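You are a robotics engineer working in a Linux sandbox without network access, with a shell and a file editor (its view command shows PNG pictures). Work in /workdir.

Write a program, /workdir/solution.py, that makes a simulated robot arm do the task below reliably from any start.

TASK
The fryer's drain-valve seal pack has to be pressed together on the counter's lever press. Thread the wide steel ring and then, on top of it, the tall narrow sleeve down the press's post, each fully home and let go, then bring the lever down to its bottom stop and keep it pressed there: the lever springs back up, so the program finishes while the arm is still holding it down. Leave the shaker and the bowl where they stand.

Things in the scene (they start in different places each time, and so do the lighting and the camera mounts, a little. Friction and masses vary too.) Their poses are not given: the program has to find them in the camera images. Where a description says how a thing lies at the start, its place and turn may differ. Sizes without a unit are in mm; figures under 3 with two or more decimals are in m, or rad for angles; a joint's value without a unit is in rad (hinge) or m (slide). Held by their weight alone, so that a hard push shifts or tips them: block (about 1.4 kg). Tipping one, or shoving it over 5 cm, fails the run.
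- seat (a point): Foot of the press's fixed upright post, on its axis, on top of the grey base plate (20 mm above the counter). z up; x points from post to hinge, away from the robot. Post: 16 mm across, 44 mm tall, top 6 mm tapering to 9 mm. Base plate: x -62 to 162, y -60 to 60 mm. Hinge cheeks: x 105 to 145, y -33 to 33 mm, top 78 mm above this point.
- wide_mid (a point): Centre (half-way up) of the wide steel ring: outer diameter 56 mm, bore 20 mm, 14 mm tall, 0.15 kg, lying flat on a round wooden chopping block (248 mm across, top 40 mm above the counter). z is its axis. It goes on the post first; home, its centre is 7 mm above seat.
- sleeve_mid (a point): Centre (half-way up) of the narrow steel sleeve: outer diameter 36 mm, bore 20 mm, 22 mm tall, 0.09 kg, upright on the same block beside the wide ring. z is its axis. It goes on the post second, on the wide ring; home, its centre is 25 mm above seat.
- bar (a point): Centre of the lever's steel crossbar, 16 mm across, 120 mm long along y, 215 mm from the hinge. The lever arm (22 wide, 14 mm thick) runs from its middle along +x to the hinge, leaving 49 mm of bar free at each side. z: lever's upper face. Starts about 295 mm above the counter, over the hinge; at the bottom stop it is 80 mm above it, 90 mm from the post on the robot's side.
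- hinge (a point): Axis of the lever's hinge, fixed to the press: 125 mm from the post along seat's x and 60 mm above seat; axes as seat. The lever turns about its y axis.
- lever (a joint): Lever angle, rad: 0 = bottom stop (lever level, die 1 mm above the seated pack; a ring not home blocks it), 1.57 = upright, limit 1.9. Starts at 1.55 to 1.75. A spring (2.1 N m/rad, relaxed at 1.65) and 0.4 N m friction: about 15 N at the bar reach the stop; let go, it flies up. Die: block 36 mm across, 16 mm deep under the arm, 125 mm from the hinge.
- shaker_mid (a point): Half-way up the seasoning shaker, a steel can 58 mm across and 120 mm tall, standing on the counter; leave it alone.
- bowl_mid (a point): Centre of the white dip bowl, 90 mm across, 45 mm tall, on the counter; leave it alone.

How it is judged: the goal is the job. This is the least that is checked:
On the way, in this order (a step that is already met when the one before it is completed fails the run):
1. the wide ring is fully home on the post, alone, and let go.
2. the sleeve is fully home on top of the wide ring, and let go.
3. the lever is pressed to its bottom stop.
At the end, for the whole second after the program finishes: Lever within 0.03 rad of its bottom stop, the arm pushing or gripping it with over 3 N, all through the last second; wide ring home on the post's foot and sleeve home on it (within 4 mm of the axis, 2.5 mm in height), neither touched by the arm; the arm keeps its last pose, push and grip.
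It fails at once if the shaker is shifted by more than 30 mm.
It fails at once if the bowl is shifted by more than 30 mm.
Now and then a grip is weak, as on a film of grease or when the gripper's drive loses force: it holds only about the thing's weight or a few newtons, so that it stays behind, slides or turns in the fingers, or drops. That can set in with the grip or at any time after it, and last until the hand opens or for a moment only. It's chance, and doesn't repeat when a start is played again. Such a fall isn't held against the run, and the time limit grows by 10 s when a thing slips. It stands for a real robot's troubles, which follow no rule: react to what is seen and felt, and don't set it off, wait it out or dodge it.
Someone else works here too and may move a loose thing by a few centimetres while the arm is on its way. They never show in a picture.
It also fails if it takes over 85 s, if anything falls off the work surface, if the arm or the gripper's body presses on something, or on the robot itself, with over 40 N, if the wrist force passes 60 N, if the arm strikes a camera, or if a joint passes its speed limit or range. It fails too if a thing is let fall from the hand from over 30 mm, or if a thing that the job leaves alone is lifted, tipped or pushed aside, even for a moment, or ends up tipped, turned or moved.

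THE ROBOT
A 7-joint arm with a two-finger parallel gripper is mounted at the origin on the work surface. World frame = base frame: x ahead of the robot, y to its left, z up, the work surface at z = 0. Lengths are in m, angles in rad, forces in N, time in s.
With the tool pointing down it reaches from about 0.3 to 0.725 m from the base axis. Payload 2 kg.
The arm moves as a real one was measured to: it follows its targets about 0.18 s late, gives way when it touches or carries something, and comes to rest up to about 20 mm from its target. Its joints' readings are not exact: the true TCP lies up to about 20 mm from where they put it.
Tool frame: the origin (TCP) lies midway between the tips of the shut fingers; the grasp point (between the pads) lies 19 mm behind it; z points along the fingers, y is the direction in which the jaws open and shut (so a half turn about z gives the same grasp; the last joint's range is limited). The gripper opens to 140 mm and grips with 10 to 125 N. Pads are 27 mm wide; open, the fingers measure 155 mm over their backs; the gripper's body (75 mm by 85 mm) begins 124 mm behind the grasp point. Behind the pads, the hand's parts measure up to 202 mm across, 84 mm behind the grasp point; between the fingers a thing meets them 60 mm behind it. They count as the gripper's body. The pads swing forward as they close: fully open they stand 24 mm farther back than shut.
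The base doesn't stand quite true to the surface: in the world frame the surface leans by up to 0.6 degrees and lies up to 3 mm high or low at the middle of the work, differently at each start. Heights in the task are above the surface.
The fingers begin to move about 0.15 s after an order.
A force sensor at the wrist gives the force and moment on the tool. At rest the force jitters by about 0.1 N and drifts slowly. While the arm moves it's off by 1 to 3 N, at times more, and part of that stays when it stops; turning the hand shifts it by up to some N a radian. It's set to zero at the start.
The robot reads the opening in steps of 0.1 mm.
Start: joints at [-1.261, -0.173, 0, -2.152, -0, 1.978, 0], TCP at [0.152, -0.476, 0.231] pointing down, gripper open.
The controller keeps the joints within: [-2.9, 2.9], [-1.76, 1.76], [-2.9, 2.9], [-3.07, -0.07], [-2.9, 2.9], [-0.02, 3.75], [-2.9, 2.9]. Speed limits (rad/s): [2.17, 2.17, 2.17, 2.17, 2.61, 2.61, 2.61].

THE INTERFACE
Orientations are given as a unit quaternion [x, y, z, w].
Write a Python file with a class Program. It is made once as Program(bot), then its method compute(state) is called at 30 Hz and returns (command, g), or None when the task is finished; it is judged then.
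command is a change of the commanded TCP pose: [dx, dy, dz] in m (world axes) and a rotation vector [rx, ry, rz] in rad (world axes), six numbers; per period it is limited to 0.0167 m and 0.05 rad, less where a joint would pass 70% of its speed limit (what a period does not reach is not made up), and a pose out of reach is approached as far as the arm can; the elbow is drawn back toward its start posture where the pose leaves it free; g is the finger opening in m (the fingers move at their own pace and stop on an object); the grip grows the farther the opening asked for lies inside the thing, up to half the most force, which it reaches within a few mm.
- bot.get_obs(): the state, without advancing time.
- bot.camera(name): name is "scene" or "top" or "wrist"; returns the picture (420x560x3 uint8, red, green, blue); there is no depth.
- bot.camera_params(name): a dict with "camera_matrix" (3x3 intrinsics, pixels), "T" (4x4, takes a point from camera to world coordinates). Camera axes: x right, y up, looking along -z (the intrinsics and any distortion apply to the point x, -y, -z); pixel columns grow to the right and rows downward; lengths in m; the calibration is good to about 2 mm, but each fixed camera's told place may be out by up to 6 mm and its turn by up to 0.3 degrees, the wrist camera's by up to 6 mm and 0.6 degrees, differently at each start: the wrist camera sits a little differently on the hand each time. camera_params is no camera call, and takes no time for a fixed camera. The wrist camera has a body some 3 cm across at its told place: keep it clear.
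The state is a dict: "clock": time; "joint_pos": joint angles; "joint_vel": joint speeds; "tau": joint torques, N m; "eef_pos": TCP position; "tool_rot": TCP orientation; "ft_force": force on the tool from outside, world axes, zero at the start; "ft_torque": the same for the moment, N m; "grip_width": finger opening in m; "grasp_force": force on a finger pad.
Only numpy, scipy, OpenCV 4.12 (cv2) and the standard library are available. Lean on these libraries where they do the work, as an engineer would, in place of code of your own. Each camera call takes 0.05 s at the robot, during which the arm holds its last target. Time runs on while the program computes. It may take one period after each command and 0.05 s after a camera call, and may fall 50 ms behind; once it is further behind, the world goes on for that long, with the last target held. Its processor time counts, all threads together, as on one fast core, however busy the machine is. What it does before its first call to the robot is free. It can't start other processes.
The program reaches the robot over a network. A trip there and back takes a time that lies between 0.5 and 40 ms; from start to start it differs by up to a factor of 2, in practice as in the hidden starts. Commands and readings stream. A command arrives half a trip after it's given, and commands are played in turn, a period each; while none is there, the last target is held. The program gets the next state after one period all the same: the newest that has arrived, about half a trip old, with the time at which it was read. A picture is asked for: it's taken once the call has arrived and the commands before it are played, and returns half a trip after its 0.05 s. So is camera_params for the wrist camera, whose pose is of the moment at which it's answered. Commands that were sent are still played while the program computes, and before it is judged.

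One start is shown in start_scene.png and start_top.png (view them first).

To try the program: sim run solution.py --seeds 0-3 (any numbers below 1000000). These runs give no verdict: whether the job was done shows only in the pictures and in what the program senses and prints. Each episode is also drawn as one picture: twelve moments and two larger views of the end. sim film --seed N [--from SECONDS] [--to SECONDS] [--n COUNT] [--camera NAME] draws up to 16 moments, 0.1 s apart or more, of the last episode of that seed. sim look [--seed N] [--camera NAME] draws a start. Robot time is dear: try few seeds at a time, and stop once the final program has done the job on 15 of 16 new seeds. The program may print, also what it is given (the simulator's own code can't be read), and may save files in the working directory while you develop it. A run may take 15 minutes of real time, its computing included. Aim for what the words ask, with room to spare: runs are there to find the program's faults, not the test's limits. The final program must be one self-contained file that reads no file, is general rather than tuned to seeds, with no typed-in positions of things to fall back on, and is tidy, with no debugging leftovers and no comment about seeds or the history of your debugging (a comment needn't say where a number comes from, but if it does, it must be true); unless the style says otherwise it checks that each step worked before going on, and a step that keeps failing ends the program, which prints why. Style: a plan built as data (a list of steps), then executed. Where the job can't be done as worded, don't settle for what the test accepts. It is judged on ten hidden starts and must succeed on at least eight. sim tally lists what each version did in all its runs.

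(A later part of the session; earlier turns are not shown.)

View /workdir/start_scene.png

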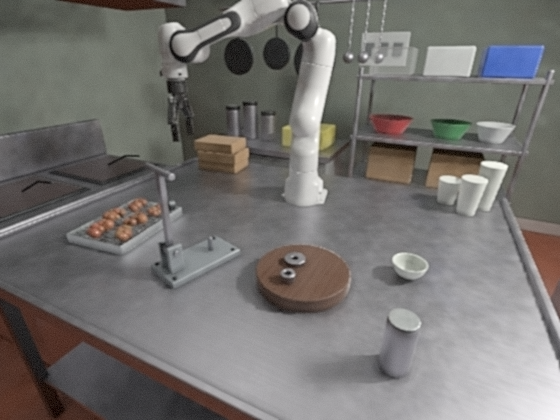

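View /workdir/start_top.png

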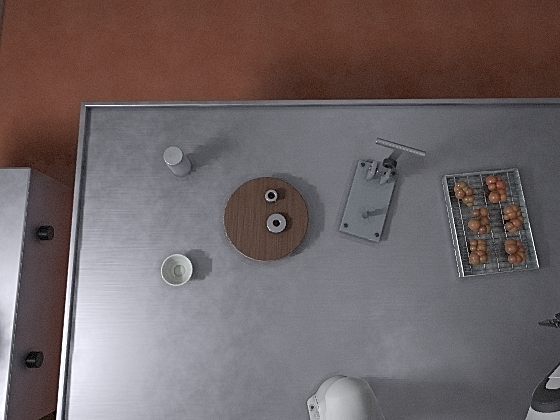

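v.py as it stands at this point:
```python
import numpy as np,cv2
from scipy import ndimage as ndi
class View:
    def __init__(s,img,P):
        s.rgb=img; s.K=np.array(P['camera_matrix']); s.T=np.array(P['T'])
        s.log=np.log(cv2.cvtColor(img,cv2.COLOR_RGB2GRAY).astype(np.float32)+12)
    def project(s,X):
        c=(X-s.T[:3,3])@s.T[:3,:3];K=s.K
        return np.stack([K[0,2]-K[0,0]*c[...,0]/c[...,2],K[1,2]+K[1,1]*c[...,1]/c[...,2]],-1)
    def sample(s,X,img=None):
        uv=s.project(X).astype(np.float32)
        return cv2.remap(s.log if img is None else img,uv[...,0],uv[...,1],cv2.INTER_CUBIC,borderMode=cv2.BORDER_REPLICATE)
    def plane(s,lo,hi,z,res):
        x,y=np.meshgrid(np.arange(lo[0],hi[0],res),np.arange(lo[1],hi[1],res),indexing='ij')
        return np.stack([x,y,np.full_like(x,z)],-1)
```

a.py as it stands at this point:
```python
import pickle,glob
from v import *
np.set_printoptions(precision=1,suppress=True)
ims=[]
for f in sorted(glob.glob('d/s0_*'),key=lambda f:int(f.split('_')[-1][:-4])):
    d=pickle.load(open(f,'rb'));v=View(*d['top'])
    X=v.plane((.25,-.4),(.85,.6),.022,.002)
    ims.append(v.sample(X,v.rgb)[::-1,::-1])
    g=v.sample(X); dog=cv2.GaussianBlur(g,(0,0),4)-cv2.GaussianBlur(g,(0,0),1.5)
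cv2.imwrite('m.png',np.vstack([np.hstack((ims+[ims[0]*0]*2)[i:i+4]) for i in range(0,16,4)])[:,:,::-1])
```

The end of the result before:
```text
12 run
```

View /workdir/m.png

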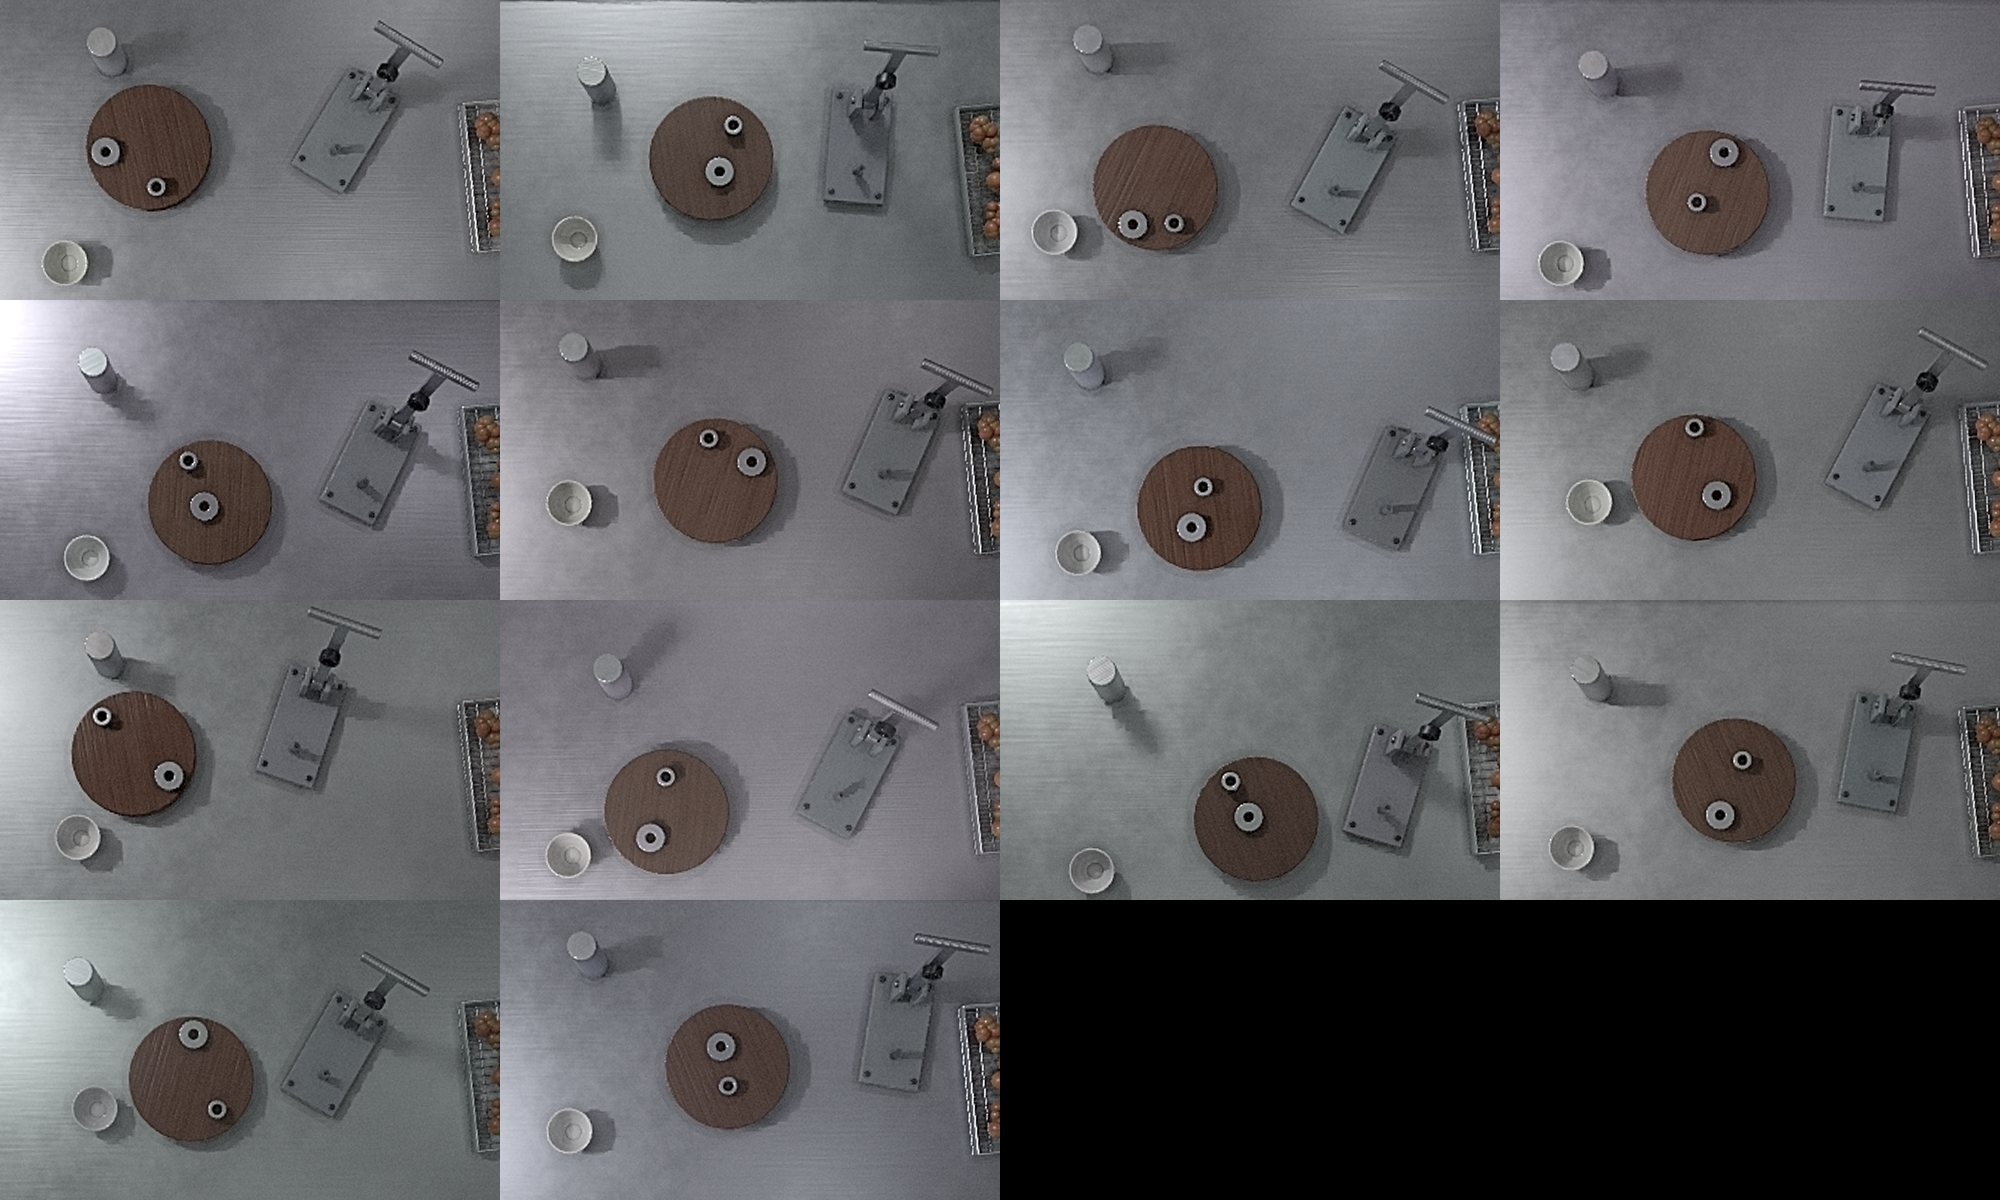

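```bash
cd /workdir; cat > a.py <<'E'
import pickle,glob,itertools
from v import *
np.set_printoptions(precision=1,suppress=True)
L=[];W=[]
for f in sorted(glob.glob('d/s0_*'),key=lambda f:int(f.split('_')[-1][:-4])):
    d=pickle.load(open(f,'rb'));v=View(*d['top'])
    X=v.plane((.25,-.33),(.85,.1),.022,.0005)
    g=v.sample(X); dog=cv2.GaussianBlur(g,(0,0),14)-cv2.GaussianBlur(g,(0,0),6)
    pk=np.argwhere((dog==ndi.maximum_filter(dog,25))&(dog>.08)); P=X[pk[:,0],pk[:,1],:2]
    best=[]
    for a,b in itertools.permutations(P,2):
        e=b-a;w=np.linalg.norm(e)
        if abs(w-.094)>.006 or e[1]<.05: continue
        n=np.array([e[1],-e[0]])/w
        c=P[np.argmin(np.linalg.norm(P-a-.195*n,axis=1))];dd=P[np.argmin(np.linalg.norm(P-b-.195*n,axis=1))]
        best.append((np.linalg.norm(dd-b-.195*n),w,(dd-b)@n,(c-a)@n,np.linalg.norm(dd-c)))
    b=np.array(min(best))*1e3;print(b);W.append(b[1]);L.append(b[2])
print(np.median(W),np.median(L),np.mean(W),np.mean(L))
E
python a.py
```

```text
[  2.6  92.9 192.5 192.3  93.6]
[  2.2  95.3 194.8 201.6  87. ]
[  1.4  94.2 193.6 194.   94. ]
[  2.6  93.3 193.3 194.1  78.7]
[  2.5  91.  196.9 214.7  76.3]
[  3.5  92.5 194.7 192.4  92.4]
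[  2.4  94.6 194.3 194.2  96.9]
[  3.9  93.5 192.3 192.3  93.5]
[  2.7  92.7 192.4 192.3  93.8]
[  1.9  93.9 193.2 192.1  96.2]
[  2.4  91.4 197.2 161.4  48.7]
[  3.7  92.8 193.3 193.4  96.8]
[  2.6  94.3 192.6 194.6  93.8]
[  3.4  93.4 191.7 192.9  94.7]
93.34143473996704 193.27207968411858 93.27514662977107 193.75942536451498
```

```bash
cd /workdir; cat > solution.py <<'E'
"""Thread a ring and a sleeve onto the post of a lever press, then hold the lever down.

The job is the list PLAN at the end of this file. Each step is a generator that
yields one command per control period and raises StepFailed if its check fails.
The overhead camera gives the rough layout; whatever the hand touches is measured
again from close by with the wrist camera, which cancels the arm's own errors.
Lengths are in m, angles in rad, forces in N.
"""
import itertools
from collections import Counter, deque, namedtuple

import cv2
import numpy as np
from scipy import ndimage
from scipy.optimize import least_squares
from scipy.spatial.distance import cdist
from scipy.spatial.transform import Rotation, Slerp

# ------------------------------------------------------------------ the things

Part = namedtuple("Part", "name radius height home tip_gap")
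Part.__doc__ = """A bored part. home: height of its underside above the seat when threaded;
tip_gap: how far above its underside the fingertips end when it is gripped."""
WIDE = Part("wide ring", 0.028, 0.014, 0.0, 0.002)
SLEEVE = Part("sleeve", 0.018, 0.022, 0.014, 0.005)
BORE_RADIUS = 0.010

Round = namedtuple("Round", "name radius top")
BLOCK = Round("block", 0.124, 0.040)
SHAKER = Round("shaker", 0.029, 0.120)
BOWL = Round("bowl", 0.045, 0.045)

# The press, in the seat's frame. The screw heads were measured in camera pictures.
PLATE_TOP = 0.020
PLATE_CORNERS = np.array([[-0.062, -0.06, 0], [-0.062, 0.06, 0], [0.162, 0.06, 0], [0.162, -0.06, 0]])
SCREWS = np.array([[-0.0467, -0.0467, 0.002], [-0.0467, 0.0467, 0.002],
                   [0.1467, -0.0467, 0.002], [0.1467, 0.0467, 0.002]])
SCREW_RADIUS = 0.0055
POST_RADIUS, POST_HEIGHT = 0.008, 0.044
HINGE = np.array([0.125, 0.0, 0.060])
LEVER_HALF_THICKNESS = 0.007
BAR_RADIUS_ARM = 0.215

# ------------------------------------------------------------------- the robot

DT = 1 / 30
LAG_PERIODS = 6
FULLY_OPEN = 0.140
PAD_HALF_WIDTH = 0.0135
FINGER_LINK = 0.100                 # link length that gives the pads' stated 24 mm swing
WORK_AREA = ((0.25, -0.36), (0.88, 0.62))
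UP = np.array([0.0, 0.0, 1.0])

TRAVEL_HEIGHT = 0.17                # fingertips clear of the shaker
JAW_MARGIN = 0.026                  # opening beyond a part's diameter when reaching for it
SQUEEZE = 0.012                     # opening asked for inside a gripped part
MAX_TILT_IN_HAND = 0.14
PUSH_RADIUS = 0.190                 # where the fingertips bear on the lever, from the hinge
REACH_TILT = 0.44                   # outward lean of the tool that reaches behind the lever
HOLD_FORCE = 29.0
FORCE_LIMIT = 45.0
MAX_TRIES = 4


class StepFailed(Exception):
    """A step's check did not pass; the message says why."""


class Pose:
    """A rigid frame: origin p, rotation r."""

    def __init__(self, p, r):
        self.p, self.r = np.array(p, float), r

    def to_world(self, local):
        return self.p + self.r.apply(local)

    def to_local(self, world):
        return self.r.inv().apply(world - self.p)

    @property
    def yaw(self):
        x = self.r.apply([1, 0, 0])
        return np.arctan2(x[1], x[0])


def level(p, yaw=0.0):
    return Pose(p, Rotation.from_euler("z", yaw))


def pointing_down(yaw, lean=0.0):
    """Tool orientation with its x axis toward yaw and the fingers leaning out that way."""
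    return Rotation.from_euler("ZYX", [yaw, -lean, np.pi])


def tip_setback(opening):
    """How far the fingertips stand behind the TCP at this opening."""
    shut = -0.049
    return FINGER_LINK * (np.sqrt(1 - shut ** 2) - np.sqrt(1 - (shut + opening / 2 / FINGER_LINK) ** 2))


def spokes(count):
    angle = np.linspace(0, 2 * np.pi, count, endpoint=False)
    return np.stack([np.cos(angle), np.sin(angle), np.zeros(count)], -1)


def plate_outline(count):
    """Points along the base plate's edges and their outward normals."""
    ends = np.roll(PLATE_CORNERS, -1, 0)
    points = np.linspace(PLATE_CORNERS, ends, count + 2)[1:-1]
    normals = np.cross(UP, ends - PLATE_CORNERS)
    normals /= np.linalg.norm(normals, axis=1, keepdims=True)
    return points.reshape(-1, 3), np.tile(normals, (count, 1))


# ---------------------------------------------------------------------- vision

class View:
    """A picture with its camera's geometry."""

    def __init__(self, picture, matrix, camera_to_world):
        self.grey = cv2.cvtColor(picture, cv2.COLOR_RGB2GRAY).astype(np.float32)
        self.focal = np.array([matrix[0][0], -matrix[1][1]])
        self.middle = np.array([matrix[0][2], matrix[1][2]])
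        self.axes, self.eye = camera_to_world[:3, :3], camera_to_world[:3, 3]

    def project(self, points):
        local = (points - self.eye) @ self.axes
        return self.middle + self.focal * local[..., :2] / -local[..., 2:]

    def sample(self, points):
        """Brightness at a 2-D array of world points."""
        pixels = self.project(points).astype(np.float32)
        grey = cv2.remap(self.grey, pixels, None, cv2.INTER_CUBIC, borderMode=cv2.BORDER_REPLICATE)
        return np.maximum(grey, 0)

    def onto(self, points, frame):
        """Slide points along their sight lines onto the frame's xy plane; in that frame."""
        eye, rays = frame.to_local(self.eye), frame.r.inv().apply(points - self.eye)
        return eye - rays * eye[2] / rays[:, 2:]


class Overlay:
    """A level patch of a view, resampled to true scale, as log brightness."""

    def __init__(self, view, area, height, step):
        (x0, y0), (x1, y1) = area
        x, y = np.meshgrid(np.arange(x0, x1, step), np.arange(y0, y1, step), indexing="ij")
        self.points = np.stack([x, y, np.full_like(x, height)], -1)
        self.step = step
        self.image = cv2.GaussianBlur(np.log(view.sample(self.points) + 15), (0, 0), 0.8)
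        along_x, along_y = np.gradient(self.image, step)
        slope = along_x + 1j * along_y
        self.edges = slope / (np.abs(slope) + 8.0)          # direction, strength saturating at 1

    def at(self, field, points):
        index = (points[..., :2] - self.points[0, 0, :2]) / self.step
        return ndimage.map_coordinates(field, np.moveaxis(index, -1, 0), order=1)

    def circles(self, radius, dark_inside=False):
        """How well an edge of this radius surrounds each point, from -1 to 1."""
        reach = int(radius / self.step) + 4
        x, y = np.mgrid[-reach:reach + 1, -reach:reach + 1]
        weight = np.exp(-0.5 * (np.hypot(x, y) - radius / self.step) ** 2)
        order = 1 if dark_inside else 2
        kernel = weight / weight.sum() * np.exp(1j * order * np.arctan2(y, x))
        field = np.abs(self.edges) * np.exp(1j * order * np.angle(self.edges))
        return sum(cv2.filter2D(piece(field).astype(np.float32), -1, piece(kernel).astype(np.float32))
                   for piece in (np.real, np.imag))

    def spots(self, radius):
        """How much darker each point is than the darkest part of its surroundings."""
        reach = int(round(radius / self.step))
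        x, y = np.mgrid[-reach:reach + 1, -reach:reach + 1]
        smooth = cv2.GaussianBlur(self.image, (0, 0), 0.001 / self.step)
        return cv2.erode(smooth, (np.abs(np.hypot(x, y) - reach) <= 0.5).astype(np.uint8)) - smooth

    def peaks(self, score, least, most):
        """Up to `most` local maxima that score over `least`, best first."""
        found = (score == cv2.dilate(score, np.ones((7, 7), np.uint8))) & (score > least)
        return self.points[found][np.argsort(-score[found])[:most]]


def around(point, reach):
    return point[:2] - reach, point[:2] + reach


def find_rounds(view):
    """Centres of the tops of the block, the bowl and the shaker in the overhead view."""
    found = {}
    for thing in (BLOCK, BOWL, SHAKER):
        overlay = Overlay(view, WORK_AREA, thing.top, 0.002)
        for centre in overlay.peaks(overlay.circles(thing.radius), 0.15, 12):
            if all(np.linalg.norm(view.project(centre) - view.project(c))
                   > np.linalg.norm(view.project(c + [other.radius, 0, 0]) - view.project(c))
                   for other, c in found.items()):
                found[thing] = centre
                break
        else:
            raise StepFailed(f"the {thing.name} is not in the overhead picture")
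    return found


def part_candidates(overlay, part, most):
    """Likely centres of the part's top face: a dark bore inside a rim of its size."""
    bore, rim = overlay.circles(BORE_RADIUS, dark_inside=True), overlay.circles(part.radius)
    return overlay.peaks(np.sqrt(np.maximum(bore, 0) * np.maximum(rim, 0)), 0.15, most)


def find_press(view, area, height):
    """Rough pose of the seat: the pair of dark spots that best explains the whole plate."""
    overlay = Overlay(view, area, height, 0.002)
    spots = overlay.spots(0.010)
    outline, normals = plate_outline(12)
    strength = np.abs(overlay.edges)
    doubled = cv2.GaussianBlur(strength * np.exp(2j * np.angle(overlay.edges)).real, (0, 0), 1), \
        cv2.GaussianBlur(strength * np.exp(2j * np.angle(overlay.edges)).imag, (0, 0), 1)
    near_spot = np.clip(cv2.dilate(spots, np.ones((5, 5), np.uint8)), 0, 0.2)
    best, best_score = None, 0.5
    for right, left in itertools.permutations(overlay.peaks(spots, 0.06, 60), 2):
        scale = np.linalg.norm(left - right) / np.linalg.norm(SCREWS[1] - SCREWS[0])
        ahead = np.cross(left - right, UP)
        if abs(scale - 1) > 0.08 or ahead @ right <= 0:
            continue
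        seat = level((left + right) / 2, np.arctan2(ahead[1], ahead[0]))
        seat.p = seat.to_world([-SCREWS[0, 0] * scale, 0, 0])
        points, facing = seat.to_world(outline * scale), seat.r.apply(normals)
        angle = 2 * np.arctan2(facing[:, 1], facing[:, 0])
        score = (np.mean(overlay.at(doubled[0], points) * np.cos(angle)
                         + overlay.at(doubled[1], points) * np.sin(angle)) * 2
                 + np.mean(overlay.at(near_spot, seat.to_world(SCREWS * scale))) / 0.2)
        if score > best_score:
            best, best_score = seat, score
            best.p = view.eye + (seat.p - view.eye) / scale
    if best is None:
        raise StepFailed("the press is not in the picture")
    return best


def trace_circle(view, frame, radius, span, count, dark_inside=False):
    """The strongest edge within span of a circle, on each spoke, and its contrast."""
    step = 0.00025
    radii = np.arange(radius - span, radius + span + step / 2, step)
    points = frame.p + frame.r.apply(spokes(count))[:, None] * radii[:, None]
    grey = view.sample(points)
    slope = ndimage.gaussian_filter1d(grey, 2.0, axis=1, order=1, mode="nearest") * 0.001 / step
    slope = slope if dark_inside else np.abs(slope)
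    best = np.arange(count), slope.argmax(1)
    return points[best], slope[best] / (grey[best] + 15)


def fit_press(view, guess):
    """Pose of the seat from the outlines of the screw heads near where guess puts them."""
    heads = {}
    for index, screw in enumerate(guess.to_world(SCREWS)):
        overlay = Overlay(view, around(screw, 0.024), screw[2], 0.001)
        peaks = [p for p in overlay.peaks(overlay.spots(0.009), 0.08, 3)
                 if np.linalg.norm(p - screw) < 0.014]
        if not peaks:
            continue
        head = level(peaks[0])
        for span in (0.004, 0.002):
            points, _ = trace_circle(view, head, SCREW_RADIUS, span, 24, dark_inside=True)
            fit = least_squares(lambda v: np.linalg.norm(points[:, :2] - v[:2], axis=1) - v[2],
                                [*head.p[:2], SCREW_RADIUS], loss="cauchy", f_scale=0.0004, x_scale=0.001)
            head.p[:2] = fit.x[:2]
        if np.median(np.abs(fit.fun)) < 0.0005 and abs(fit.x[2] - SCREW_RADIUS) < 0.0015:
            heads[index] = view.project(head.p)
    if 0 not in heads or 1 not in heads:
        raise StepFailed("the screws beside the post are not in the picture")
    model, seen = SCREWS[list(heads)], np.array(list(heads.values()))
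    weight = np.where(model[:, :1] < 0, 1.0, 0.2)           # the far screws may be half hidden
    fit = least_squares(lambda v: (weight * (view.project(level(v[:3], v[3]).to_world(model)) - seen)).ravel(),
                        [*guess.p, guess.yaw], loss="cauchy", f_scale=0.4, x_scale=[0.001] * 3 + [0.01])
    return level(fit.x[:3], fit.x[3])


Fit = namedtuple("Fit", "top tilt quality")


def fit_part(view, part, guess, may_tilt=False):
    """Fit the bore and the rim of a part's top face, which may tilt about guess's y axis.

    The quality is the share of the two circles along which an edge was found."""
    circles = ((BORE_RADIUS, 24, True), (part.radius, 48, False))
    wanted = np.concatenate([np.full(count, radius) for radius, count, _ in circles])

    def face(v):
        return Pose(guess.p + v[:3], guess.r * Rotation.from_rotvec([0, v[3], 0]))

    def misfit(v):
        off = np.linalg.norm(view.onto(points, face(v)), axis=1) - wanted
        return np.append(off * clear, v[3] * (0.0005 if may_tilt else 0.1))

    v = np.zeros(4)
    for span in (0.004, 0.0025, 0.0015):
        traced = [trace_circle(view, face(v), radius, span, count, dark) for radius, count, dark in circles]
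        points, contrast = (np.concatenate(column) for column in zip(*traced))
        clear = contrast > 0.025
        fit = least_squares(misfit, v, loss="cauchy", f_scale=span / 5,
                            x_scale=[0.001, 0.001, 0.005, 0.05], max_nfev=12)
        v = fit.x
    return Fit(face(v), v[3], np.mean(clear & (np.abs(fit.fun[:-1]) < 0.0008)))


def locate_part(view, part, near, reach):
    """Centre of the part's top face within reach of near, or None."""
    overlay = Overlay(view, around(near, reach + part.radius), near[2], 0.0015)
    fits = [fit_part(view, part, level(centre)) for centre in part_candidates(overlay, part, 3)]
    fits = [fit for fit in fits if fit.quality > 0.6 and abs(fit.top.p[2] - near[2]) < 0.05]
    return max(fits, key=lambda fit: fit.quality).top.p if fits else None


# ---------------------------------------------------------------------- motion

class Arm:
    """Moves a goal pose and trims the command until the measured pose follows it."""

    def __init__(self, bot):
        self.bot = bot
        self.read(bot.get_obs())
        self.goal = self.sent = self.pose
        self.recent_goals = deque([self.goal], LAG_PERIODS)
        self.trim = np.zeros(3)
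        self.opening = FULLY_OPEN
        self.held = None
        self.camera_shift = np.zeros(3)         # correction to the wrist camera's place, tool axes

    def read(self, state):
        previous = getattr(self, "pose", None)
        self.pose = Pose(state["eef_pos"], Rotation.from_quat(state["tool_rot"]))
        self.velocity = np.zeros(3) if previous is None else (self.pose.p - previous.p) / DT
        self.force = np.array(state["ft_force"])
        self.width = state["grip_width"]

    def look(self, camera="wrist"):
        picture, params = self.bot.camera(camera), self.bot.camera_params(camera)
        to_world = np.array(params["T"], float)
        if camera == "wrist":
            self.read(self.bot.get_obs())
            to_world[:3, 3] += self.pose.r.apply(self.camera_shift)
        return View(picture, params["camera_matrix"], to_world)

    def period(self, servo=(1, 1, 1)):
        """One control period. servo: the world axes along which the trim may change."""
        error = self.recent_goals[0].p - self.pose.p
        self.recent_goals.append(self.goal)
        if np.linalg.norm(self.goal.p - self.recent_goals[0].p) < 0.025:
            stuck = (np.abs(self.velocity) < 0.002) & (np.abs(error) > 0.0007)
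            rate = 2.2 * np.clip(error, -0.012, 0.012) + 0.008 * np.sign(error) * stuck
            self.trim = np.clip(self.trim + rate * servo * DT, -0.05, 0.05)
        target = Pose(self.goal.p + self.trim, self.goal.r)
        command = np.concatenate([target.p - self.sent.p, (target.r * self.sent.r.inv()).as_rotvec()])
        command[:3] *= min(1, 0.016 / (np.linalg.norm(command[:3]) + 1e-9))
        self.sent = Pose(self.sent.p + command[:3], target.r)
        yield command, self.opening
        if self.held and self.width < 2 * self.held.radius - SQUEEZE / 2:
            part, self.held = self.held, None
            raise StepFailed(f"the {part.name} slipped out of the fingers")

    def wait(self, seconds, servo=(1, 1, 1)):
        for _ in range(round(seconds / DT)):
            yield from self.period(servo)

    def move(self, p, r=None, speed=0.25):
        """Ease the goal along a straight line; speed is the mean speed."""
        start, r = self.goal, self.goal.r if r is None else r
        distance = np.linalg.norm(p - start.p)
        seconds = max(distance / speed, np.sqrt(distance / 0.2), (r * start.r.inv()).magnitude() / 0.85, DT)
        turn = Slerp([0, 1], Rotation.concatenate([start.r, r]))
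        for u in np.linspace(0, 1, round(seconds / DT) + 1)[1:]:
            u = u * u * (3 - 2 * u)
            self.goal = Pose(start.p + u * (p - start.p), turn(u))
            yield from self.period()
            if np.linalg.norm(self.force) > FORCE_LIMIT:
                self.give_up_pushing()
                raise StepFailed("the hand ran into something")

    def settle(self, tolerance, timeout=2.5):
        """Wait until the hand rests within tolerance (one value, or one per axis) of its goal."""
        calm = 0
        for _ in range(round(timeout / DT)):
            close = np.all(np.abs(self.goal.p - self.pose.p) < tolerance)
            calm = calm + 1 if close and np.linalg.norm(self.velocity) < 0.008 else 0
            if calm >= 3:
                return
            yield from self.period()

    def rise_to(self, height):
        if self.goal.p[2] < height:
            yield from self.move(np.append(self.goal.p[:2], height))

    def set_jaws(self, opening):
        """Open or close, and wait for the fingers to stop."""
        self.opening = opening
        yield from self.wait(0.3)
        for _ in range(round(1.5 / DT)):
            before = self.width
            yield from self.wait(0.1)
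            if abs(self.width - before) < 0.0003:
                return

    def give_up_pushing(self):
        """Make the place where the hand is its goal."""
        self.goal = Pose(self.pose.p, self.goal.r)
        self.recent_goals.extend([self.goal] * LAG_PERIODS)
        self.trim[2] = 0.0

    def descend(self, lowest, force, guided_below=-np.inf, speed=0.03):
        """Go down until something pushes back with this force; say whether it did.

        Below the height guided_below the hand yields sideways instead of holding its line."""
        rest, felt = self.force.copy(), deque(maxlen=3)
        while self.pose.p[2] > lowest and self.goal.p[2] > lowest - 0.05:
            self.goal = Pose(self.goal.p - UP * speed * DT, self.goal.r)
            guided = self.pose.p[2] < guided_below
            if guided:
                self.trim[:2] += 0.002 * DT * (self.force - rest)[:2]
            yield from self.period((0, 0, 0) if guided else (1, 1, 0))
            felt.append(self.force[2] - rest[2])
            if len(felt) == felt.maxlen and min(felt) > force and self.velocity[2] > -speed / 3:
                self.give_up_pushing()
                return True
        self.give_up_pushing()
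        return False


# ----------------------------------------------------------------------- steps

class Job:
    """What is known about the scene, and the steps that act on it."""

    def __init__(self, arm):
        self.arm = arm
        self.rounds = {}            # Round -> centre of its top
        self.parts = {}             # Part -> centre of its top face where last seen
        self.seat = None
        self.in_hand = None         # centre of the held part's top face, tool frame
        self.threaded = set()

    def survey(self):
        """Find everything roughly in the overhead picture."""
        yield from self.arm.wait(0.1)
        view = self.arm.look("top")
        self.rounds = find_rounds(view)
        self.seat = find_press(view, WORK_AREA, PLATE_TOP)
        self.seat.p = view.onto(self.seat.p[None], level(UP * PLATE_TOP))[0] + UP * PLATE_TOP
        for part in (WIDE, SLEEVE):
            overlay = Overlay(view, around(self.rounds[BLOCK], 0.15), BLOCK.top + part.height, 0.0015)
            found = part_candidates(overlay, part, 1)
            if len(found) == 0:
                raise StepFailed(f"the {part.name} is not on the block")
            self.parts[part] = found[0]

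    def register(self):
        """Measure the press from above, and carry the survey over into the arm's readings."""
        arm, rough = self.arm, self.seat
        yield from arm.move(rough.to_world([-0.02, 0, 0.17]), pointing_down(rough.yaw), speed=0.3)
        yield from arm.settle(0.02)
        view = arm.look()
        self.seat = fit_press(view, find_press(view, around(rough.to_world([0.05, 0, 0]), 0.18), rough.p[2]))
        for places in (self.rounds, self.parts):
            for thing in places:
                places[thing] = places[thing] + self.seat.p - rough.p

    @property
    def counter(self):
        """Height of the counter in the arm's readings."""
        return self.seat.p[2] - PLATE_TOP

    def obstacles(self, part):
        """Points on the upper outlines of everything but this part."""
        discs = [(centre, thing.radius) for thing, centre in (self.rounds | self.parts).items() if thing != part]
        discs += [(self.seat.to_world(UP * POST_HEIGHT), POST_RADIUS),
                  (self.seat.to_world(HINGE + UP * BAR_RADIUS_ARM), 0.045)]
        return np.vstack([centre + radius * spokes(int(radius / 0.001)) for centre, radius in discs]
                         + [self.seat.to_world(plate_outline(30)[0])])

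    def grasp_yaw(self, part):
        """The turn of the hand that leaves the fingers most room around the part."""
        centre, half = self.parts[part], part.radius + JAW_MARGIN / 2
        points = self.obstacles(part)
        above = points[:, 2] - (centre[2] - part.height)
        # Footprints of the pads and of the wider linkage, and the heights at which they begin.
        tiers = ((0.011, PAD_HALF_WIDTH, half + 0.008), (0.045, 0.022, half + 0.035))

        def merit(yaw):
            room = 0.025
            for start, along, across in tiers:
                footprint = [[x, side * y, 0] for x in (-along, 0, along) for side in (-1, 1)
                             for y in np.linspace(half, across, 4)]
                gaps = cdist(level(centre, yaw).to_world(footprint)[:, :2], points[above > start, :2])
                room = min(room, gaps.min())
            return room - 0.003 * abs(yaw - self.seat.yaw)

        return max(self.seat.yaw + np.linspace(-1.57, 1.57, 25), key=merit)

    def travel(self, p, yaw):
        """Go to a point over the counter, clear of the shaker and in front of the lever."""
        yield from self.arm.rise_to(self.counter + TRAVEL_HEIGHT - 0.03)
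        yield from self.arm.move(np.append(p[:2], self.counter + TRAVEL_HEIGHT), pointing_down(yaw), speed=0.3)
        yield from self.arm.settle(0.015)

    def search(self, part):
        """Look for the part where it was last known to be, then all along its way."""
        last, block = self.parts[part], self.rounds[BLOCK]
        midway = (block + self.seat.p) / 2
        stops = [(last, self.grasp_yaw(part))] + [(p, self.seat.yaw) for p in (midway, block, self.seat.p)]
        for p, yaw in stops:
            yield from self.travel(p, yaw)
            view = self.arm.look()
            if np.linalg.norm(p[:2] - self.seat.p[:2]) < 0.06 and self.is_home(view, part):
                self.threaded.add(part)
                return
            near = np.append(p[:2], self.counter + BLOCK.top + part.height)
            found = locate_part(view, part, near, 0.06)
            if found is None:
                found = locate_part(view, part, near - UP * BLOCK.top * 0.75, 0.2)
            if found is not None:
                self.parts[part] = found
                self.refresh_neighbour(view, part)
                return
        raise StepFailed(f"the {part.name} is nowhere to be seen lying flat")

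    def refresh_neighbour(self, view, part):
        for other in self.parts.keys() - self.threaded - {part}:
            found = locate_part(view, other, self.parts[other], 0.06)
            if found is not None:
                self.parts[other] = found

    def pick(self, part):
        """Straddle the part, feel for the surface under it, and grip it just above."""
        arm = self.arm
        arm.opening = 2 * part.radius + JAW_MARGIN
        yield from self.search(part)
        if part in self.threaded:
            return
        expected = self.parts[part]
        yield from arm.move(expected + UP * 0.035, pointing_down(self.grasp_yaw(part)))
        yield from arm.settle(0.005)
        top = locate_part(arm.look(), part, expected, 0.02)
        if top is None or np.linalg.norm((top - expected)[:2]) > 0.012:
            raise StepFailed(f"the {part.name} was moved")
        self.parts[part] = top
        yield from arm.move(top + UP * 0.004)
        yield from arm.settle(0.003, timeout=1.0)
        touched = yield from arm.descend(top[2] - part.height - 0.022, force=3.0)
        surface = arm.pose.p[2] + tip_setback(arm.width)
        if not touched or abs(surface - (top[2] - part.height)) > 0.012:
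            raise StepFailed(f"the fingers did not land beside the {part.name}")
        yield from arm.move(np.append(top[:2], surface + part.tip_gap - tip_setback(2 * part.radius)))
        yield from arm.settle([0.004, 0.004, 0.0012])
        yield from arm.set_jaws(2 * part.radius - SQUEEZE)
        if abs(arm.width - 2 * part.radius) > 0.003:
            raise StepFailed(f"the fingers closed to {arm.width * 1000:.0f} mm on the {part.name}")
        self.measure_grip(part, surface + part.height)
        arm.held = part

    def measure_grip(self, part, top_height):
        """Find the part in the hand. It is centred between the jaws and its height is
        known by touch, which also tells where the wrist camera really sits."""
        arm = self.arm
        view = arm.look()
        top = locate_part(view, part, np.append(arm.pose.p[:2], self.parts[part][2]), 0.015)
        if top is None:
            raise StepFailed(f"the {part.name} is not seen between the fingers")
        if part is WIDE:
            seen = arm.pose.to_local(top)
            self.in_hand = np.array([seen[0], 0, seen[2] + top[2] - top_height])
            arm.camera_shift += self.in_hand - seen
            self.seat.p[2] += top_height - top[2]
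        else:
            self.in_hand = arm.pose.to_local(view.onto(top[None], level(UP * top_height))[0] + UP * top_height)

    def held_face(self):
        """Pose of the held part's top face according to the last measurement."""
        return Pose(self.arm.pose.to_world(self.in_hand), self.arm.pose.r * Rotation.from_euler("x", np.pi))

    def carry(self, part):
        """Bring the part over the post, passing low and in front of the lever."""
        arm = self.arm
        height = self.seat.p[2] + POST_HEIGHT + 0.022
        yield from arm.rise_to(height)
        start = self.seat.to_local(arm.pose.p)
        stops = [[-0.01, np.sign(start[1]) * 0.11, 0]] if abs(start[1]) > 0.15 and start[0] > 0.03 else []
        for stop in stops + [[0, 0, 0]]:
            yield from arm.move(np.append(self.seat.to_world(stop)[:2], height), pointing_down(self.seat.yaw))
        yield from arm.settle(0.006)

    def thread(self, part):
        """Line the bore up with the post by sight, then push the part home and let go."""
        arm = self.arm
        if part in self.threaded:
            return
        try:
            yield from self.carry(part)
            for _ in range(MAX_TRIES):
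                yield from self.line_up(part)
                if (yield from self.slide_down(part)):
                    break
                yield from arm.rise_to(self.seat.p[2] + POST_HEIGHT + 0.015)
                yield from arm.settle(0.004)
            else:
                raise StepFailed(f"the {part.name} does not go down the post")
        except StepFailed:
            if arm.held:
                yield from self.put_back(part)
            self.parts[part] = np.append(arm.pose.p[:2], self.parts[part][2])
            raise
        arm.held = None
        yield from arm.set_jaws(2 * WIDE.radius + JAW_MARGIN)

    def line_up(self, part):
        arm = self.arm
        for attempt in range(5):
            view = arm.look()
            self.seat = fit_press(view, self.seat)
            self.check_grip(view, part)
            face = self.held_face()
            miss = self.seat.to_world(UP * (POST_HEIGHT + 0.007)) - face.to_world(-UP * part.height)
            if np.linalg.norm(miss[:2]) < (0.0015 if attempt < 3 else 0.003) and abs(miss[2]) < 0.004:
                return
            yield from arm.move(arm.pose.p + miss)
            yield from arm.settle([0.001, 0.001, 0.003])
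        raise StepFailed(f"the {part.name} does not line up with the post")

    def check_grip(self, view, part):
        """Follow the part if it has slid in the fingers; fail if it has turned."""
        face = self.held_face()
        fit = fit_part(view, part, face, may_tilt=True)
        if fit.quality < 0.4 or abs(fit.tilt) > MAX_TILT_IN_HAND:
            raise StepFailed(f"the {part.name} has turned in the fingers")
        if np.linalg.norm(view.project(fit.top.p) - view.project(face.p)) > 1.5:
            self.in_hand = self.arm.pose.to_local(fit.top.p)

    def slide_down(self, part):
        """Lower the lined-up part; say whether it came to rest at its home height."""
        arm = self.arm
        underside = self.held_face().to_world(-UP * part.height)[2]
        seated = arm.pose.p[2] - (underside - self.seat.p[2]) + part.home
        entered = seated - part.home + POST_HEIGHT - 0.003
        stopped = yield from arm.descend(seated - 0.010, force=8.0, guided_below=entered)
        return stopped and arm.pose.p[2] < seated + 0.007

    def put_back(self, part):
        """Set the held part down on a free place on the block, to be gripped afresh."""
        arm, block = self.arm, self.rounds[BLOCK]
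        others = [self.parts[other] for other in self.parts.keys() - self.threaded - {part}]
        place = block
        if others:
            place = max(block + 0.05 * spokes(12), key=lambda p: np.linalg.norm(p - others[0]))
        yield from arm.rise_to(self.counter + BLOCK.top + 0.05)
        yield from arm.move(np.append(place[:2], arm.goal.p[2]))
        yield from arm.settle(0.006)
        yield from arm.descend(self.counter + BLOCK.top - 0.02, force=4.0)
        arm.held = None
        yield from arm.set_jaws(2 * part.radius + JAW_MARGIN)

    def is_home(self, view, part):
        self.seat = fit_press(view, self.seat)
        home = Pose(self.seat.to_world(UP * (part.home + part.height)), self.seat.r)
        fit = fit_part(view, part, home)
        off = fit.top.p - home.p
        return fit.quality > 0.4 and np.linalg.norm(off[:2]) < 0.005 and abs(off[2]) < 0.008

    def confirm(self, part):
        """Draw the open hand back and see that the part lies home on the post."""
        arm = self.arm
        yield from arm.move(self.seat.to_world(UP * (POST_HEIGHT + 0.035)), pointing_down(self.seat.yaw))
        yield from arm.settle(0.01)
        self.parts[part] = self.seat.to_world(UP * (part.home + part.height))
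        if not self.is_home(arm.look(), part):
            self.threaded.discard(part)
            raise StepFailed(f"the {part.name} is not home on the post")
        self.threaded.add(part)

    def pusher_pose(self, edge, lean):
        """Tool pose that puts the near edge of the shut fingertips at a point of the seat's frame."""
        r = pointing_down(self.seat.yaw, lean)
        return Pose(self.seat.to_world(edge) + r.apply([PAD_HALF_WIDTH, 0, 0]), r)

    def lever_pose(self, angle):
        """Tool pose with the fingertips on the lever's upper face at this lever angle."""
        along, normal = np.array([[-np.cos(angle), 0, np.sin(angle)], [np.sin(angle), 0, np.cos(angle)]])
        lean = np.interp(angle, [0.5, np.pi / 2], [0, REACH_TILT])
        return self.pusher_pose(HINGE + PUSH_RADIUS * along + LEVER_HALF_THICKNESS * normal, lean)

    def reach_behind_lever(self):
        """Shut the fingers, pass over the crossbar and come down behind it."""
        arm = self.arm
        arm.opening = 0.0
        over = BAR_RADIUS_ARM + 0.04
        route = (([-0.13, 0, over], REACH_TILT / 2), ([0.075, 0, over], REACH_TILT),
                 ([0.08, 0, PUSH_RADIUS], REACH_TILT))
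        for offset, lean in route:
            pose = self.pusher_pose(HINGE + offset, lean)
            yield from arm.move(pose.p, pose.r)
        yield from arm.settle(0.005)
        if np.linalg.norm(arm.pose.p - pose.p) > 0.012 or arm.width > 0.005:
            raise StepFailed("the fingers did not get behind the lever")

    def press_lever(self):
        """Sweep the lever down along its arc and lean on it at the stop."""
        arm = self.arm
        rest = arm.force.copy()
        yield from arm.move(self.lever_pose(np.pi / 2).p, speed=0.08)
        for angle in np.arange(np.pi / 2, 0.05, -0.4 * DT):
            arm.goal = self.lever_pose(angle)
            yield from arm.period()
            if np.linalg.norm(arm.force - rest) > HOLD_FORCE + 5:
                break
        for _ in range(round(4 / DT)):
            lacking = HOLD_FORCE - (arm.force - rest)[2]
            if abs(lacking) < 2 and np.linalg.norm(arm.velocity) < 0.002 or arm.pose.p[2] < self.lever_pose(-0.08).p[2]:
                break
            arm.trim[2] -= np.clip(0.003 * lacking, -0.025, 0.025) * DT
            yield from arm.period(servo=(0, 0, 0))
        yield from arm.wait(0.5, servo=(0, 0, 0))
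        push, above_stop = (arm.force - rest)[2], arm.pose.p[2] - self.lever_pose(0).p[2]
        if push < HOLD_FORCE - 6 or abs(above_stop) > 0.006:
            yield from self.ease_lever_up()
            raise StepFailed(f"the lever is not held at its stop ({above_stop * 1000:.0f} mm above, {push:.0f} N)")

    def ease_lever_up(self):
        arm = self.arm
        tip = self.seat.to_local(arm.pose.p) - HINGE
        for angle in np.arange(max(np.arctan2(tip[2], -tip[0]), 0), 1.9, 0.5 * DT):
            arm.goal = self.lever_pose(angle)
            yield from arm.period()
        yield from arm.rise_to(self.seat.to_world(HINGE)[2] + BAR_RADIUS_ARM + 0.04)


# -------------------------------------------------------------------- the plan

# back: how many steps to go back when this one fails (0 repeats it).
Step = namedtuple("Step", "title action arguments back")
PLAN = [
    Step("survey the counter", Job.survey, (), 0),
    Step("measure the press", Job.register, (), 0),
    Step("pick up the wide ring", Job.pick, (WIDE,), 0),
    Step("thread the wide ring", Job.thread, (WIDE,), 1),
    Step("confirm the wide ring", Job.confirm, (WIDE,), 2),
    Step("pick up the sleeve", Job.pick, (SLEEVE,), 0),
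    Step("thread the sleeve", Job.thread, (SLEEVE,), 1),
    Step("confirm the sleeve", Job.confirm, (SLEEVE,), 2),
    Step("reach behind the lever", Job.reach_behind_lever, (), 0),
    Step("press the lever", Job.press_lever, (), 1),
]


class Program:
    def __init__(self, bot):
        self.arm = Arm(bot)
        self.job = Job(self.arm)
        self.commands = self.execute(PLAN)

    def compute(self, state):
        self.arm.read(state)
        return next(self.commands, None)

    def execute(self, plan):
        failures, index = Counter(), 0
        while index < len(plan):
            step = plan[index]
            try:
                yield from step.action(self.job, *step.arguments)
                index += 1
            except StepFailed as why:
                failures[index] += 1
                if failures[index] == MAX_TRIES:
                    print(f"Giving up: cannot {step.title}: {why}.")
                    return
                print(f"Could not {step.title}: {why}. Trying again.")
                index -= step.back
        print("Done: both parts are home and the lever is held at its stop.")
E
cat > t_top.py <<'E'
import pickle,glob,time
from solution import *
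np.set_printoptions(precision=3,suppress=True)
ims=[]
for f in sorted(glob.glob('d/s0_*'),key=lambda f:int(f.split('_')[-1][:-4])):
    d=pickle.load(open(f,'rb'));im,P=d['top'];v=View(im,P['camera_matrix'],P['T']);t=time.time()
    r=find_rounds(v);s=find_press(v,WORK_AREA,.02);s.p = v.onto(s.p[None], level(UP * PLATE_TOP))[0] + UP * PLATE_TOP
    im=im.copy()
    for part in (WIDE,SLEEVE):
        o=Overlay(v,around(r[BLOCK],.15),.04+part.height,.0015); r[part]=part_candidates(o,part,1)[0]
    print(time.time()-t,s.p,s.yaw)
    for k,c in r.items(): cv2.polylines(im,[np.int32(v.project(c+k.radius*spokes(30))*16)],True,(0,255,0) if k is not SLEEVE else (255,255,0),1,shift=4)
    cv2.polylines(im,[np.int32(v.project(s.to_world(PLATE_CORNERS))*16)],True,(255,0,0),1,shift=4)
    ims.append(im[110:330,120:480])
cv2.imwrite('m.png',np.vstack([np.hstack((ims+[ims[0]*0]*2)[i:i+4]) for i in range(0,16,4)])[:,:,::-1])
log,shots=pickle.load(open('d/p1.pkl','rb'))
for n,st,im,P in shots:
    v=View(im,P['camera_matrix'],P['T']);t=time.time()
    if n[0] in 'fps' and n!='shut':
        g=find_press(v,around(np.array([.59,-.1]),.18),.02); s=fit_press(v,g); print(n,g.p,g.yaw,s.p*1e3,s.yaw,v.project(s.to_world(UP*.044)),time.time()-t)
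    else: print(n,[locate_part(v,p,np.array([.54,.33,.04+p.height]),.1) for p in (WIDE,SLEEVE)],time.time()-t)
print(225+(279+.5)/4-.5,155+388.5/4-.5,220+281.5/4-.5,155+319.5/4-.5)
E
python t_top.py
```

View /workdir/m.png

```text
0.41240930557250977 [ 0.549 -0.069  0.02 ] -0.5218342798144104
0.36196422576904297 [ 0.506 -0.118  0.02 ] -0.1297025371559121
0.3611941337585449 [ 0.467 -0.069  0.02 ] -0.5218342798144104
0.3392043113708496 [ 0.473 -0.117  0.02 ] -0.10827059086045603
0.3538191318511963 [ 0.48  -0.124  0.02 ] -0.47335604183491503
0.37047767639160156 [ 0.501 -0.167  0.02 ] -0.42483216291934245
0.37500762939453125 [ 0.427 -0.171  0.02 ] -0.4353532751523024
0.4208552837371826 [ 0.516 -0.136  0.02 ] -0.47335604183491503
0.3559870719909668 [0.553 0.011 0.02 ] -0.30161904626623964
0.33577609062194824 [ 0.457 -0.077  0.02 ] -0.4636476090008061
0.36133432388305664 [ 0.429 -0.165  0.02 ] -0.2872814533971342
0.353679895401001 [ 0.496 -0.148  0.02 ] -0.19739555984988078
0.32973742485046387 [ 0.5   -0.048  0.02 ] -0.5112307122777895
0.3753230571746826 [ 0.539 -0.191  0.02 ] -0.19321148384780604
far [ 0.557 -0.089  0.024] -0.558599315343562 [553.549 -89.019  29.966] -0.5489845772375643 [351.446 269.043] 0.06912088394165039
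p130 [ 0.557 -0.085  0.03 ] -0.5475622359399972 [555.155 -84.886  32.326] -0.5493112843426929 [289.248 237.943] 0.0702369213104248
p70 [ 0.557 -0.083  0.025] -0.529589598782076 [555.107 -82.709  30.864] -0.5463466479715344 [293.865 254.914] 0.07293987274169922
step [ 0.557 -0.083  0.028] -0.5475622359399972 [555.642 -83.652  28.851] -0.5563243487387263 [293.6   254.503] 0.08303165435791016
step [ 0.557 -0.083  0.028] -0.5475622359399972 [555.027 -82.619  31.329] -0.5467256173930142 [294.922 253.94 ] 0.07715654373168945
step [ 0.555 -0.084  0.031] -0.5651494400067588 [555.17  -82.65   30.283] -0.5487792727672431 [293.332 254.202] 0.07895278930664062
step [ 0.557 -0.083  0.033] -0.5369107427400451 [555.236 -82.218  31.09 ] -0.5448101443553969 [292.116 255.033] 0.0756537914276123
step [ 0.557 -0.083  0.028] -0.5475622359399972 [555.278 -82.665  30.68 ] -0.5482519955870803 [296.801 253.512] 0.07267332077026367
b160 [array([0.552, 0.377, 0.062]), array([0.482, 0.278, 0.064])] 0.1889660358428955
b100 [array([0.551, 0.379, 0.064]), array([0.48 , 0.277, 0.064])] 0.19743895530700684
shut [array([0.55 , 0.381, 0.059]), array([0.478, 0.28 , 0.064])] 0.17648935317993164
touch [array([0.549, 0.382, 0.059]), array([0.478, 0.28 , 0.063])] 0.1828908920288086
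294.375 251.625 289.875 234.375
```

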